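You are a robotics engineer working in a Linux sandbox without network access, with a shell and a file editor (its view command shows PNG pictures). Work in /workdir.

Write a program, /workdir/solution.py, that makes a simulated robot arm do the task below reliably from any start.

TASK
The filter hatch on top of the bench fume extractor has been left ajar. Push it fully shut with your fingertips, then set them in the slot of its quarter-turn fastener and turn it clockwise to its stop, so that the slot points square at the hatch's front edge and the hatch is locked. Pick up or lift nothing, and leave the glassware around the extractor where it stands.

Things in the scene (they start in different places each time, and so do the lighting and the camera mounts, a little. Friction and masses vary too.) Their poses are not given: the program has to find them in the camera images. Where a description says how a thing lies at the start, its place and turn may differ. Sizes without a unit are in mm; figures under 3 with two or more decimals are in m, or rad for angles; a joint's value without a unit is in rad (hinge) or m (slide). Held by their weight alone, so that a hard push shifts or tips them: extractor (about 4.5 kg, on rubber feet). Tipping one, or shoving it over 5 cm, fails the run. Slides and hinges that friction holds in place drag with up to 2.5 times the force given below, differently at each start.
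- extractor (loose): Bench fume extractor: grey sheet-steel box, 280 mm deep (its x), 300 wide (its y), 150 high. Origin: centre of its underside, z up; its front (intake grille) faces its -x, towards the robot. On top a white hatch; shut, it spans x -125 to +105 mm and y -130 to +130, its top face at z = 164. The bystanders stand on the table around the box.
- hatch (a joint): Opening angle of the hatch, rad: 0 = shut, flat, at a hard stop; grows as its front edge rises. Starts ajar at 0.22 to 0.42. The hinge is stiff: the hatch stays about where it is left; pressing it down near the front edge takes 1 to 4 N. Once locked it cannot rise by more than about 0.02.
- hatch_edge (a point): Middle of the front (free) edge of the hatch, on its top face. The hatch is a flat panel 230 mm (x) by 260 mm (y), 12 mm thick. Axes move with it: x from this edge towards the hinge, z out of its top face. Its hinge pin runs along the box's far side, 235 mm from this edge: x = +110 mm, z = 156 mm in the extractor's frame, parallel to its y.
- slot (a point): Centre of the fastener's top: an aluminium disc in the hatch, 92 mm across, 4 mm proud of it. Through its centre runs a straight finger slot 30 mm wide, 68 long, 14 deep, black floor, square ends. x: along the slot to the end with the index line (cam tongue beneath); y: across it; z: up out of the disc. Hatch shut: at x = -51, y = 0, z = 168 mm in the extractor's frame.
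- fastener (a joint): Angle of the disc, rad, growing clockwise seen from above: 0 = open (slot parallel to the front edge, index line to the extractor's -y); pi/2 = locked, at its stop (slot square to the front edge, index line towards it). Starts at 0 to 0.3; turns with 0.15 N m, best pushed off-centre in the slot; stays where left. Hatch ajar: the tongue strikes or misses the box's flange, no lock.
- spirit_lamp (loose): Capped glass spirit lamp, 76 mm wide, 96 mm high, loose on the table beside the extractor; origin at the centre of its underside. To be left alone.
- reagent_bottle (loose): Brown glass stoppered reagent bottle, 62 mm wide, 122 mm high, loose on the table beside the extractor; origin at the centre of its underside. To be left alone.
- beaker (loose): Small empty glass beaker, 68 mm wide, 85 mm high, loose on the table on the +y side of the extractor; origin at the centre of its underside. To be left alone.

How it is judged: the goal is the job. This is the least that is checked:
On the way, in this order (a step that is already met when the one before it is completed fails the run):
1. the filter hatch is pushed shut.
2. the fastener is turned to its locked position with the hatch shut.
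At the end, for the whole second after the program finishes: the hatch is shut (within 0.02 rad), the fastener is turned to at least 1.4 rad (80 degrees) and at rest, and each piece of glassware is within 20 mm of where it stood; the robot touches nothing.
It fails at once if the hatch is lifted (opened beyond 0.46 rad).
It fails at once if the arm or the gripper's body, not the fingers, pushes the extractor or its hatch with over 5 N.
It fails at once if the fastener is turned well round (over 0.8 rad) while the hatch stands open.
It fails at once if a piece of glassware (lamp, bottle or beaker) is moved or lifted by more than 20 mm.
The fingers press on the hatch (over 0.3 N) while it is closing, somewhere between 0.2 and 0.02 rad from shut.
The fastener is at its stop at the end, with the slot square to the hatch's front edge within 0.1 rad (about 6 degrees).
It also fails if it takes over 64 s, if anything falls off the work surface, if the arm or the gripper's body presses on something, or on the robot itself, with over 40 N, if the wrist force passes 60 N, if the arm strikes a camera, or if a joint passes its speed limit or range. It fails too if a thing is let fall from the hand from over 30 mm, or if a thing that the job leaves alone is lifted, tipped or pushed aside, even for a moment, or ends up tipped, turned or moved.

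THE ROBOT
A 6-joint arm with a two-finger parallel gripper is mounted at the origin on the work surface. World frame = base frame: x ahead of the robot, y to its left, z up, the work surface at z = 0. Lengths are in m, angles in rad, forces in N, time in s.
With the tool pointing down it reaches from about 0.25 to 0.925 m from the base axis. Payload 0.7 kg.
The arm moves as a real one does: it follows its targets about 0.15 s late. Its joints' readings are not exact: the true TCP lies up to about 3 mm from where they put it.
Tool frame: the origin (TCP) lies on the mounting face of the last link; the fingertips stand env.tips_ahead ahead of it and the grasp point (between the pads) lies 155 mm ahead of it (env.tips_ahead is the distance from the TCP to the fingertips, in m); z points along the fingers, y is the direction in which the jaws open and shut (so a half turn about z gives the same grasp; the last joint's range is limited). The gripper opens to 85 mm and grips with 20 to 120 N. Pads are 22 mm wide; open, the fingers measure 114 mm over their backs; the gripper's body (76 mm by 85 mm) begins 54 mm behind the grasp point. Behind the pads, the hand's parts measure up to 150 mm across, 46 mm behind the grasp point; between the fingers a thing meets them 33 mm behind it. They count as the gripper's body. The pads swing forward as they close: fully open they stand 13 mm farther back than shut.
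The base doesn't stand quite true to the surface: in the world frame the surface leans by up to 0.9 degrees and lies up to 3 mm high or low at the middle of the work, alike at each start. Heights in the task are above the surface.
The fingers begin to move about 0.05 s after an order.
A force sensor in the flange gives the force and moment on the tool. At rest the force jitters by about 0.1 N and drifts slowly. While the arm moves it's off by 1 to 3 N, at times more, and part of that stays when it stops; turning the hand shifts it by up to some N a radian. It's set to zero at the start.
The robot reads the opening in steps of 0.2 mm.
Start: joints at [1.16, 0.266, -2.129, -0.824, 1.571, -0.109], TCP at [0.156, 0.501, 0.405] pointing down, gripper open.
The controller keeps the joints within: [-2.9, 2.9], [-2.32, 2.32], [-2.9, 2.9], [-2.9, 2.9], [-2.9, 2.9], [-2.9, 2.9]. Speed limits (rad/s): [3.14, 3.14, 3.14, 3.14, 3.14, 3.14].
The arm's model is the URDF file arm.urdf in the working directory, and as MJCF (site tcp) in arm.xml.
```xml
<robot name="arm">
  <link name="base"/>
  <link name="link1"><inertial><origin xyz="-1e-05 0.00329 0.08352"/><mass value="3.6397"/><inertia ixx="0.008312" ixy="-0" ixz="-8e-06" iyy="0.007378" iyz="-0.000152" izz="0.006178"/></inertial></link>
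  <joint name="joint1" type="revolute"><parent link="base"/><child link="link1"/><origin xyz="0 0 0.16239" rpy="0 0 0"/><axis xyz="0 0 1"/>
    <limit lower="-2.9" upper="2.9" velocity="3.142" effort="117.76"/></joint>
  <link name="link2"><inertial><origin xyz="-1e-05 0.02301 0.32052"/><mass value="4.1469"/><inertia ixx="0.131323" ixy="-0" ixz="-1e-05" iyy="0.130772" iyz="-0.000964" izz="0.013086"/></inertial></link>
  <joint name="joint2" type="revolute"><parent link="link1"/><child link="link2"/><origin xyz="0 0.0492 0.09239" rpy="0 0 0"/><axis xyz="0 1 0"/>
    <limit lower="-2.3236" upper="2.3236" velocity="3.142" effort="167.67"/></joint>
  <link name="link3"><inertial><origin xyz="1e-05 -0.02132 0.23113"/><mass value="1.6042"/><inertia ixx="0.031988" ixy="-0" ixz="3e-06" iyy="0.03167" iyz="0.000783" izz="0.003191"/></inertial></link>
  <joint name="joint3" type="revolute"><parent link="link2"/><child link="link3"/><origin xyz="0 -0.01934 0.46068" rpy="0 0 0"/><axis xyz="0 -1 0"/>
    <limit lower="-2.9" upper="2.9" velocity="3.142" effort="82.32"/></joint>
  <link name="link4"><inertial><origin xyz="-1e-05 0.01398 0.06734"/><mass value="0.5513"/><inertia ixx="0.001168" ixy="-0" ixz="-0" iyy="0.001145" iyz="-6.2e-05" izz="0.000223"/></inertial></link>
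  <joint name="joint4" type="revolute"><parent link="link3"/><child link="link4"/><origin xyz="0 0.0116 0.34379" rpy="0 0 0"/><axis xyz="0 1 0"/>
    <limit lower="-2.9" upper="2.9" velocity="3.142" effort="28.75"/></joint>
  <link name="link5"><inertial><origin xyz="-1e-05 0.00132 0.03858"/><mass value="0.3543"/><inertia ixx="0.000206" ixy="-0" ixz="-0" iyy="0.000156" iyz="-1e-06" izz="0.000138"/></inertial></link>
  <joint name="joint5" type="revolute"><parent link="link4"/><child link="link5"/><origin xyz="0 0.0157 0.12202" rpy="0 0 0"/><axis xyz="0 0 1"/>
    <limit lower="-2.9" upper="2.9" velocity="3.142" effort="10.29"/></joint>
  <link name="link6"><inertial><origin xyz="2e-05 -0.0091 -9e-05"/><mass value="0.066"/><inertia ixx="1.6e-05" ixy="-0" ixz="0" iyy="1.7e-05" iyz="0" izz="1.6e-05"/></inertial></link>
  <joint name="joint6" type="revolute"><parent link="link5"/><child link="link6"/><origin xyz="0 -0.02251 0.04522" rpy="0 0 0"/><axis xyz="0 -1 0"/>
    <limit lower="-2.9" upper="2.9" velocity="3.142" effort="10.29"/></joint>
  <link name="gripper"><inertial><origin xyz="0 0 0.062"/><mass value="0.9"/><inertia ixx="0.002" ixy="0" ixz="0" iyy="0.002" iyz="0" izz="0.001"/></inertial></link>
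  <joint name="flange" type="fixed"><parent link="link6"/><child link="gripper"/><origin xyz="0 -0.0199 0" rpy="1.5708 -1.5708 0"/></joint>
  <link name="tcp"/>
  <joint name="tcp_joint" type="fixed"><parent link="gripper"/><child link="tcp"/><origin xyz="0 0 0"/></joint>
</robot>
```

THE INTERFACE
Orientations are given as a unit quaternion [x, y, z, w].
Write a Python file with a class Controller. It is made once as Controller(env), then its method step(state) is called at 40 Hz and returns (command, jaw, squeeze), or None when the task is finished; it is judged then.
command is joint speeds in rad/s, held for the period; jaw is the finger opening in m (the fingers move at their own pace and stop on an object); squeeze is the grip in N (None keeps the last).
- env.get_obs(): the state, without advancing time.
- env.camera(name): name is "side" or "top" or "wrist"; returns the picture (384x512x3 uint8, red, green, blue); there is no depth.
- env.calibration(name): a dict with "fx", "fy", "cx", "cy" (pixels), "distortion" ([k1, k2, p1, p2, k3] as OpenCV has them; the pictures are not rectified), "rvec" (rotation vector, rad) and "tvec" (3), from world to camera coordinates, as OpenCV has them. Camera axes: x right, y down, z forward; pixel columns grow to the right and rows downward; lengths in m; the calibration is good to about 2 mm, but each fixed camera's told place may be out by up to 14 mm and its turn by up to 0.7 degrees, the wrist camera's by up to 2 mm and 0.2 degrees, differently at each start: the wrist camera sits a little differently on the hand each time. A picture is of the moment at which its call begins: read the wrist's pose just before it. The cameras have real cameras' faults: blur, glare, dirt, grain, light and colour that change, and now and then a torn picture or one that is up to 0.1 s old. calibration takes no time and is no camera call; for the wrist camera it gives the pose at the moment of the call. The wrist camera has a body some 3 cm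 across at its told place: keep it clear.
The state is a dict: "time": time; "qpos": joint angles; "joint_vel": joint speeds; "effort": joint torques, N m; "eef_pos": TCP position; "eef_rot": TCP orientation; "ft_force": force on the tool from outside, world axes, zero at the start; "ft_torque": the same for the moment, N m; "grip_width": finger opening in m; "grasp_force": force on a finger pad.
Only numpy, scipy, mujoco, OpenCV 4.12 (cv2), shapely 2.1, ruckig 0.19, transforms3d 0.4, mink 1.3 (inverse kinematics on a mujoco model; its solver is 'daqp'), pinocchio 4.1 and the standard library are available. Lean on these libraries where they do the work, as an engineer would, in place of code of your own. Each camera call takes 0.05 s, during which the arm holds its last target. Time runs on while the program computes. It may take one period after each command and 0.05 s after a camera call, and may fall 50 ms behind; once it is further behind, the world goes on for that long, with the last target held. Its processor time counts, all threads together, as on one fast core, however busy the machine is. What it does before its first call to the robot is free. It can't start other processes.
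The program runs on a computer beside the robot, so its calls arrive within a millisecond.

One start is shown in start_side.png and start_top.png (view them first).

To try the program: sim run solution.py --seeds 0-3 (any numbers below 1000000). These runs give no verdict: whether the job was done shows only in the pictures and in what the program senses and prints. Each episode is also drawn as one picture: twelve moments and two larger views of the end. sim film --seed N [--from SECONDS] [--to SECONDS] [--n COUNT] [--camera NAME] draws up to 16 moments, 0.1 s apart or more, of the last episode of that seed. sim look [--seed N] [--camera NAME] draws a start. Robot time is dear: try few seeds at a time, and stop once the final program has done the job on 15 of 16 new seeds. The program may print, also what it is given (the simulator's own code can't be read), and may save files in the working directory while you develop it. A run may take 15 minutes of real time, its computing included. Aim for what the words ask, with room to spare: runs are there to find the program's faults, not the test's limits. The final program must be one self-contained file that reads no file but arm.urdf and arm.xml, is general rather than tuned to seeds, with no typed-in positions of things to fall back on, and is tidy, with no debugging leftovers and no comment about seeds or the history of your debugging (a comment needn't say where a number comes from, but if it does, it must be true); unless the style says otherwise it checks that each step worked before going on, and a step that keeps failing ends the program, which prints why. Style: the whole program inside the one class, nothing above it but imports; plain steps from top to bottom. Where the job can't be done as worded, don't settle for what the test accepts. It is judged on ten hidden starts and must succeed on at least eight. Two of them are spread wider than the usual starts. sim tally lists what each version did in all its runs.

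```bash
cd /workdir; ls -la; cat arm.xml; sim --help
```

View /workdir/start_side.png

View /workdir/start_top.png

```text
total 552
drwxr-xr-x  3 agent agent   4096 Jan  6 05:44 .
drwxr-xr-x 23 root  root    4096 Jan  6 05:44 ..
-rw-r--r--  1 agent agent   3024 Jan  1  1970 arm.urdf
-rw-r--r--  1 agent agent   2065 Jan  1  1970 arm.xml
drwxr-xr-x  2 agent agent   4096 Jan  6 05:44 pics
-rw-r--r--  1 agent agent 331263 Jan  1  1970 start_side.png
-rw-r--r--  1 agent agent 212616 Jan  1  1970 start_top.png
<mujoco model="arm">
  <compiler angle="radian" eulerseq="XYZ"/>
  <worldbody>
    <body name="link1" pos="0 0 0.16239" euler="0 0 0">
      <joint name="joint1" axis="0 0 1" range="-2.9 2.9" armature="2.61"/>
      <inertial pos="-1e-05 0.00329 0.08352" mass="3.6397" fullinertia="0.008312 0.007378 0.006178 -0 -8e-06 -0.000152"/>
      <body name="link2" pos="0 0.0492 0.09239" euler="0 0 0">
        <joint name="joint2" axis="0 1 0" range="-2.3236 2.3236" armature="4.22"/>
        <inertial pos="-1e-05 0.02301 0.32052" mass="4.1469" fullinertia="0.131323 0.130772 0.013086 -0 -1e-05 -0.000964"/>
        <body name="link3" pos="0 -0.01934 0.46068" euler="0 0 0">
          <joint name="joint3" axis="0 -1 0" range="-2.9 2.9" armature="0.944"/>
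          <inertial pos="1e-05 -0.02132 0.23113" mass="1.6042" fullinertia="0.031988 0.03167 0.003191 -0 3e-06 0.000783"/>
          <body name="link4" pos="0 0.0116 0.34379" euler="0 0 0">
            <joint name="joint4" axis="0 1 0" range="-2.9 2.9" armature="0.153"/>
            <inertial pos="-1e-05 0.01398 0.06734" mass="0.5513" fullinertia="0.001168 0.001145 0.000223 -0 -0 -6.2e-05"/>
            <body name="link5" pos="0 0.0157 0.12202" euler="0 0 0">
              <joint name="joint5" axis="0 0 1" range="-2.9 2.9" armature="0.0351"/>
              <inertial pos="-1e-05 0.00132 0.03858" mass="0.3543" fullinertia="0.000206 0.000156 0.000138 -0 -0 -1e-06"/>
              <body name="link6" pos="0 -0.02251 0.04522" euler="0 0 0">
                <joint name="joint6" axis="0 -1 0" range="-2.9 2.9" armature="0.0277"/>
                <inertial pos="2e-05 -0.0091 -9e-05" mass="0.066" fullinertia="1.6e-05 1.7e-05 1.6e-05 -0 0 0"/>
                <body name="gripper" pos="0 -0.0199 0" euler="1.5708 -1.5708 0">
                  <inertial pos="0 0 0.062" mass="0.9" diaginertia="0.002 0.002 0.001"/>
                  <site name="tcp" pos="0 0 0"/>
                </body>
              </body>
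            </body>
          </body>
        </body>
      </body>
    </body>
  </worldbody>
</mujoco>usage: sim [-h] {run,look,film,tally} ...

positional arguments:
  {run,look,film,tally}

options:
  -h, --help            show this help message and exit
```

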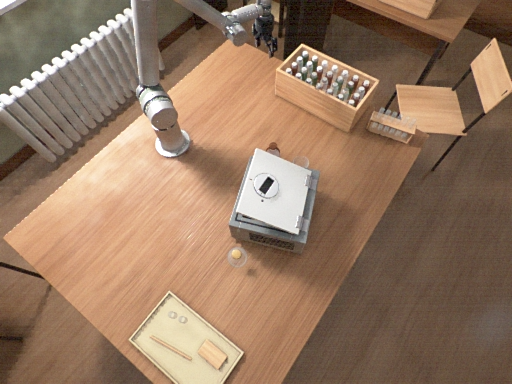

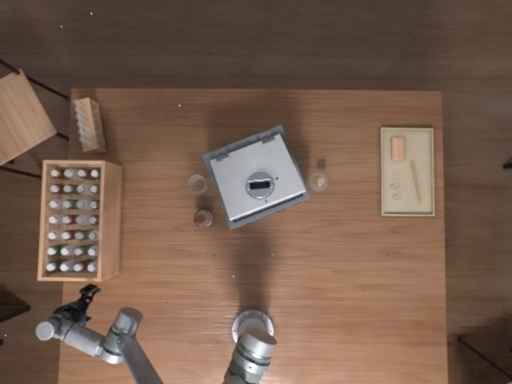

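```bash
cd /workdir; for c in run look film tally; do sim $c --help; done; ls pics; nproc; for s in 1 2 3 4 5 6; do sim look --seed $s --camera top; done; sim look --seed 1 --camera wrist; ls pics
```

```text
usage: sim run [-h] [--seeds SEEDS] [--film] program

positional arguments:
  program

options:
  -h, --help     show this help message and exit
  --seeds SEEDS
  --film
usage: sim look [-h] [--seed SEED] [--camera CAMERA]

options:
  -h, --help       show this help message and exit
  --seed SEED
  --camera CAMERA
usage: sim film [-h] [--seed SEED] [--from START] [--to STOP] [--n N]
                [--camera CAMERA]

options:
  -h, --help       show this help message and exit
  --seed SEED
  --from START
  --to STOP
  --n N
  --camera CAMERA
usage: sim tally [-h] [program]

positional arguments:
  program

options:
  -h, --help  show this help message and exit
4
picture: /workdir/pics/look_1.png
picture: /workdir/pics/look_2.png
picture: /workdir/pics/look_3.png
picture: /workdir/pics/look_4.png
picture: /workdir/pics/look_5.png
picture: /workdir/pics/look_6.png
picture: /workdir/pics/look_7.png
look_1.png
look_2.png
look_3.png
look_4.png
look_5.png
look_6.png
look_7.png
```

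```bash
cd /workdir; python3 -c "
import cv2,numpy as np
ims=[cv2.imread(f'pics/look_{i}.png') for i in range(1,8)]
print([i.shape for i in ims])
cv2.imwrite('m.png',np.vstack([np.hstack(ims[:3]),np.hstack(ims[3:6])]))"
```

View /workdir/m.png

View /workdir/pics/look_7.png

```text
[(384, 512, 3), (384, 512, 3), (384, 512, 3), (384, 512, 3), (384, 512, 3), (384, 512, 3), (384, 512, 3)]
```

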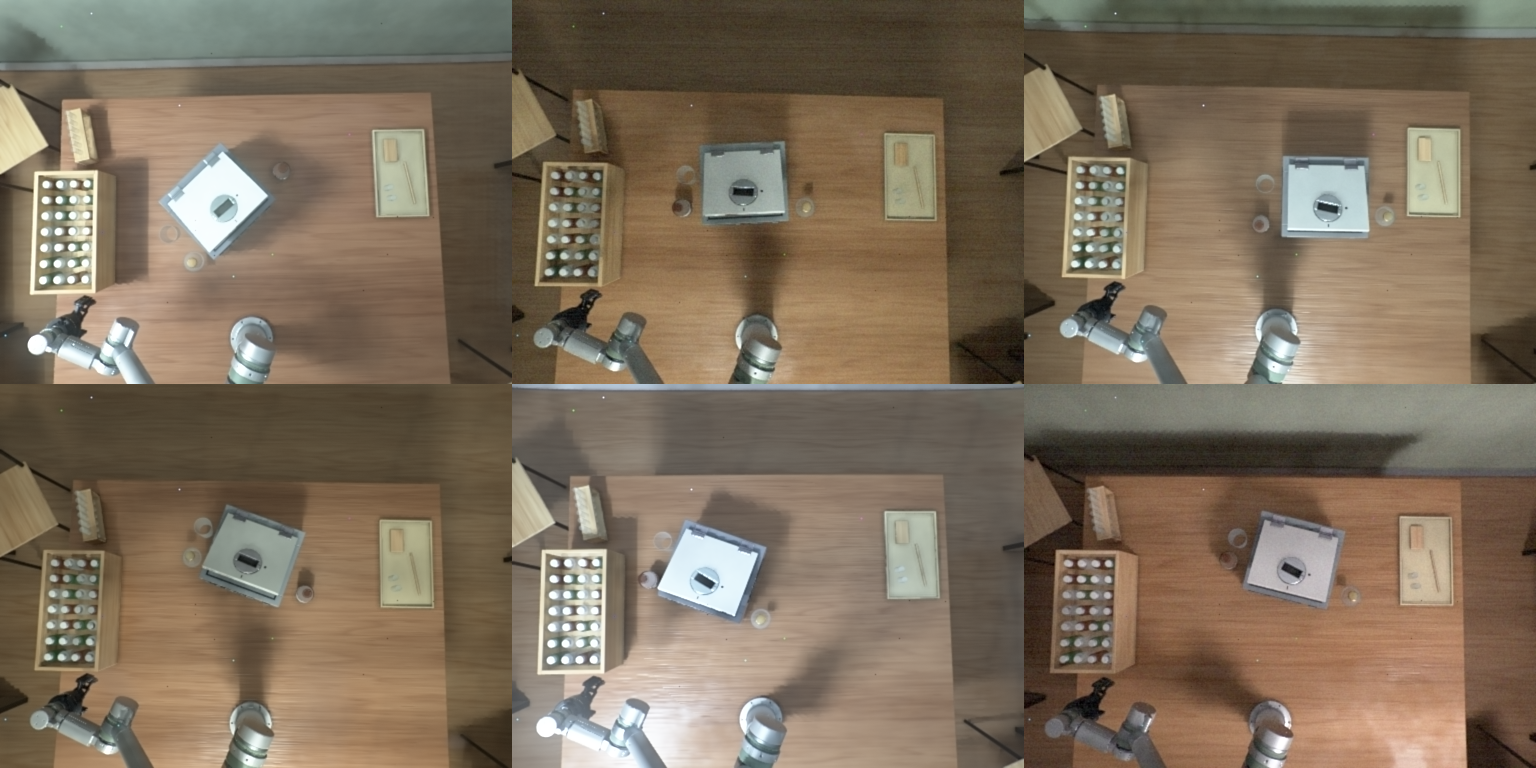

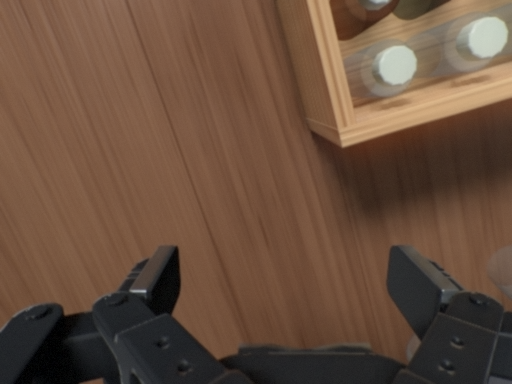

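```bash
cd /workdir; mkdir -p d; cat > probe.py <<'E'
import numpy as np, cv2, mujoco, pickle, os, time
from scipy.spatial.transform import Rotation as Rot
class Controller:
    def __init__(s, env):
        s.env=env; s.m=mujoco.MjModel.from_xml_path('arm.xml'); s.d=mujoco.MjData(s.m)
        s.st=env.get_obs(); s.q=np.array(s.st['qpos']); s.g=s.run(); s.jaw=0.085; s.rec=[]
    def fk(s,q):
        s.d.qpos[:]=q; mujoco.mj_kinematics(s.m,s.d); mujoco.mj_comPos(s.m,s.d)
        return s.d.site_xpos[0].copy(), s.d.site_xmat[0].reshape(3,3).copy()
    def ik(s,p,R,q):
        q=q.copy(); J=np.zeros((6,6))
        for i in range(100):
            a,B=s.fk(q); e=np.r_[p-a,Rot.from_matrix(R@B.T).as_rotvec()]
            mujoco.mj_jacSite(s.m,s.d,J[:3],J[3:],0)
            dq=np.linalg.solve(J.T@J+1e-5*np.eye(6),J.T@e); q+=dq*min(1,0.2/max(1e-9,abs(dq).max()))
        return q
    def step(s,st):
        s.st=st
        try: v=next(s.g)
        except StopIteration: return None
        s.q=s.q+v/40
        return v,s.jaw,None
    def go(s,q,T):
        q0=s.q.copy(); n=int(T*40)
        for i in range(1,n+1):
            u=i/n; u=u**3*(10-15*u+6*u*u)
            yield (q0+(q-q0)*u-s.q)*40
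        for i in range(25): yield np.zeros(6)
    def snap(s,n):
        o=s.env.get_obs(); c=s.env.calibration(n); im=s.env.camera(n); s.rec.append((n,o,c,im))
    def run(s):
        print(s.env.tips_ahead, s.st, s.fk(s.q))
        for n in ('top','side','wrist'):
            s.snap(n); print(n,s.env.calibration(n))
        c=s.env.calibration('wrist'); Rc=Rot.from_rotvec(c['rvec']).as_matrix(); p,R=s.fk(s.q)
        print('cam in tool',R.T@(-Rc.T@c['tvec']-p), R.T@Rc.T)
        for k,(p,yaw,jaw) in enumerate([((.45,0,.58),0,0),((.5,0,.5),0,0.03),((.5,0.05,.52),np.pi/2,0.085),((.55,0,.55),np.pi,0)]):
            s.jaw=jaw
            R0=s.fk(np.array([0,0.266,-2.129,-0.824,1.571,0]))[1]
            R=Rot.from_euler('z',yaw*0.8).as_matrix()@R0
            q=s.ik(np.array(p),R,s.q); print(q,R.round(2))
            yield from s.go(q,2.5)
            print(s.st['qpos']-s.q,s.st['ft_force'],s.st['ft_torque'],s.st['grip_width'])
            s.snap('wrist')
        pickle.dump(s.rec,open('d/p%d.pkl'%len(os.listdir('d')),'wb'))
E
sim run probe.py --seeds 0-1; ls d
```

```text
seed 0: ran (14.15 s)
  peaks (forces smoothed over 0.04 s; joint_speed as a share of its limit): {'wrist_N': 0.61, 'joint_speed': 0.31}
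  printed:
    0.1734 {'time': 0.0, 'qpos': array([ 1.15989459,  0.26620834, -2.12906372, -0.82313547,  1.57079818,
           -0.10910583]), 'joint_vel': array([ 4.63495352e-04, -9.83304875e-05, -1.80189007e-03,  8.32541079e-04,
           -1.09752282e-03, -4.22326439e-04]), 'effort': array([ 1.37194232e-01, -2.15336679e+01,  9.19230766e+00, -2.57182823e+00,
           -6.88725086e-03,  2.30063222e-02]), 'eef_pos': array([0.15601965, 0.5011885 , 0.40419075]), 'eef_rot': array([ 8.05367879e-01,  5.92774941e-01, -5.80210863e-04,  3.35301670e-04]), 'ft_force': array([0., 0., 0.]), 'ft_torque': array([-6.94845687e-05, -9.77670080e-04,  5.91402799e-04]), 'grasp_force': 0.0, 'grip_width': 0.085466} (array([0.15601965, 0.5011885 , 0.40419075]), array([[ 2.97238572e-01,  9.54803089e-01, -5.40556716e-04],
           [ 9.54802313e-01, -2.97239025e-01, -1.22685949e-03],
           [-1.33208378e-03, -1.51454840e-04, -9.99999101e-01]]))
    top {'fx': 338.336, 'fy': 338.336, 'cx': 255.5, 'cy': 191.5, 'distortion': array([-0.05,  0.06,  0.  ,  0.  ,  0.  ]), 'rvec': array([ 2.16920496, -2.19768942,  0.08220229]), 'tvec': array([-0.02530528,  0.5569795 ,  1.26275928])}
    side {'fx': 312.232, 'fy': 311.79200000000003, 'cx': 260.212, 'cy': 192.116, 'distortion': array([-0.05142,  0.05872, -0.00047,  0.00085, -0.01933]), 'rvec': array([ 2.55328201,  0.81835933, -0.18848791]), 'tvec': array([-0.42131777, -0.22745238,  1.42501508])}
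    wrist {'fx': 345.92, 'fy': 345.76, 'cx': 256.3, 'cy': 191.82, 'distortion': array([-0.028 ,  0.0185,  0.    ,  0.    ,  0.    ]), 'rvec': array([-2.85015297,  0.43501406,  0.05760043]), 'tvec': array([0.01260866, 0.47368482, 0.51297325])}
    cam in tool [ 0.06512603 -0.01177569  0.03068512] [[-1.16641994e-03 -9.66496032e-01 -2.56678904e-01]
     [ 9.99999297e-01 -1.07286311e-03 -5.04526025e-04]
     [ 2.12241074e-04 -2.56679312e-01  9.66496604e-01]]
    [-0.12738304 -0.11460242 -1.9502426  -0.26461595  1.57097248 -0.12738304] [[ 1. -0. -0.]
     [-0. -1.  0.]
     [-0. -0. -1.]]
    [ 1.64410423e-04 -4.66850196e-04  4.31602857e-04 -3.69388129e-04
     -1.69448482e-04  2.61579528e-05] [ 7.29991679 -7.07626331 -0.57926174] [-0.25186373 -0.25684214 -0.09562569] 0.0
    [-0.11458577  0.06902149 -2.02544204 -0.52344158  1.57097538 -0.11458577] [[ 1. -0. -0.]
     [-0. -1.  0.]
     [-0. -0. -1.]]
    [ 6.46921577e-06 -5.34113240e-04  4.67865434e-04 -3.79453152e-04
      7.25056240e-05  6.64485336e-06] [ 6.9222667  -7.51642349  0.17522879] [-0.24810326 -0.25144432 -0.08572188] 0.030049000000000003
    [-0.01431934  0.05175895 -1.97827642 -0.45898429  1.5706619  -1.27095636] [[ 0.31  0.95 -0.  ]
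     [ 0.95 -0.31 -0.  ]
     [-0.   -0.   -1.  ]]
    [-1.04188889e-05 -4.90421494e-04  3.87862828e-04 -4.22185711e-04
      3.86341509e-04 -7.06219297e-06] [ 0.04777783 -0.01110306 -0.09799116] [-0.0158621  -0.00033784  0.00252527] 0.085013
    [-0.1040937   0.12495819 -1.80075242 -0.35498867  1.57051806 -2.61736781] [[-0.81  0.59  0.  ]
     [ 0.59  0.81 -0.  ]
     [-0.   -0.   -1.  ]]
    [-1.64540918e-05 -5.32197234e-04  4.63159667e-04 -3.66471792e-04
     -9.32521349e-05 -3.33758809e-05] [-9.68216409 -3.56508288  0.26680829] [-0.12508839  0.34335779 -0.0329506 ] 0.0
seed 1: ran (14.15 s)
  peaks (forces smoothed over 0.04 s; joint_speed as a share of its limit): {'wrist_N': 0.6, 'joint_speed': 0.31}
  printed:
    0.1734 {'time': 0.0, 'qpos': array([ 1.15989736,  0.26621087, -2.12906758, -0.82313822,  1.57079897,
           -0.10909851]), 'joint_vel': array([-7.27714083e-05,  2.79700178e-04, -1.68751362e-03,  1.12301632e-03,
            3.94740180e-04,  2.54319060e-04]), 'effort': array([  0.14965859, -21.60903981,   9.22075564,  -2.56329228,
             0.05662832,   0.05354058]), 'eef_pos': array([0.15601798, 0.50118836, 0.40418834]), 'eef_rot': array([ 8.05369227e-01,  5.92773107e-01, -5.81980089e-04,  3.35879489e-04]), 'ft_force': array([0., 0., 0.]), 'ft_torque': array([0.01133175, 0.00755407, 0.00426993]), 'grasp_force': 0.0, 'grip_width': 0.085466} (array([0.15601798, 0.50118836, 0.40418834]), array([[ 2.97242917e-01,  9.54801735e-01, -5.42724235e-04],
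           [ 9.54800956e-01, -2.97243373e-01, -1.22988647e-03],
           [-1.33561891e-03, -1.52618578e-04, -9.99999096e-01]]))
    top {'fx': 338.336, 'fy': 338.336, 'cx': 255.5, 'cy': 191.5, 'distortion': array([-0.05,  0.06,  0.  ,  0.  ,  0.  ]), 'rvec': array([ 2.15173502, -2.19566845,  0.08375488]), 'tvec': array([0.00286164, 0.54388954, 1.27377676])}
    side {'fx': 312.232, 'fy': 311.79200000000003, 'cx': 260.212, 'cy': 192.116, 'distortion': array([-0.05142,  0.05872, -0.00047,  0.00085, -0.01933]), 'rvec': array([ 2.58250209,  0.77137537, -0.19707615]), 'tvec': array([-0.43685355, -0.21071744,  1.43116757])}
    wrist {'fx': 345.92, 'fy': 345.76, 'cx': 256.3, 'cy': 191.82, 'distortion': array([-0.028 ,  0.0185,  0.    ,  0.    ,  0.    ]), 'rvec': array([-2.85015297,  0.43501406,  0.05760043]), 'tvec': array([0.01260842, 0.47368515, 0.51297185])}
    cam in tool [ 0.06512668 -0.01177416  0.03068393] [[-1.16186680e-03 -9.66496944e-01 -2.56675490e-01]
     [ 9.99999303e-01 -1.06876349e-03 -5.02226907e-04]
     [ 2.11075377e-04 -2.56675895e-01  9.66497512e-01]]
    [-0.12738304 -0.11460242 -1.9502426  -0.26461595  1.57097248 -0.12738304] [[ 1. -0. -0.]
     [-0. -1.  0.]
     [-0. -0. -1.]]
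    [ 1.63126777e-04 -4.66389518e-04  4.34108184e-04 -3.65630029e-04
     -1.67902210e-04  2.00214181e-05] [-6.88541112  0.60000296 -0.34335075] [ 0.00906589  0.04629422 -0.02383012] 0.0
    [-0.11458577  0.06902149 -2.02544204 -0.52344158  1.57097538 -0.11458577] [[ 1. -0. -0.]
     [-0. -1.  0.]
     [-0. -0. -1.]]
    [-1.46874657e-07 -5.32040748e-04  4.72839263e-04 -3.76692555e-04
      7.27914711e-05  2.06437538e-06] [-7.44106844 -0.10296881  0.40448743] [ 0.00813854  0.03841524 -0.04687302] 0.030049000000000003
    [-0.01431934  0.05175895 -1.97827642 -0.45898429  1.5706619  -1.27095636] [[ 0.31  0.95 -0.  ]
     [ 0.95 -0.31 -0.  ]
     [-0.   -0.   -1.  ]]
    [-1.38080172e-05 -4.93634296e-04  3.90901367e-04 -4.17435235e-04
      3.86276274e-04 -1.61135915e-05] [ 0.05897168 -0.11031279 -0.13467713] [-0.0048615   0.00314334 -0.00498087] 0.085013
    [-0.1040937   0.12495819 -1.80075242 -0.35498867  1.57051806 -2.61736781] [[-0.81  0.59  0.  ]
     [ 0.59  0.81 -0.  ]
     [-0.   -0.   -1.  ]]
    [-1.04262064e-05 -5.38249488e-04  4.66267575e-04 -3.61564554e-04
     -6.03974484e-05 -3.62600307e-05] [2.09130538 7.23261688 0.66379599] [ 0.05141749  0.00647551 -0.09961639] 0.0
seed 0 drawn, picture: /workdir/pics/film_2_0.png
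seed 1 drawn, picture: /workdir/pics/film_2_1.png
2 run
p0.pkl
p1.pkl
```

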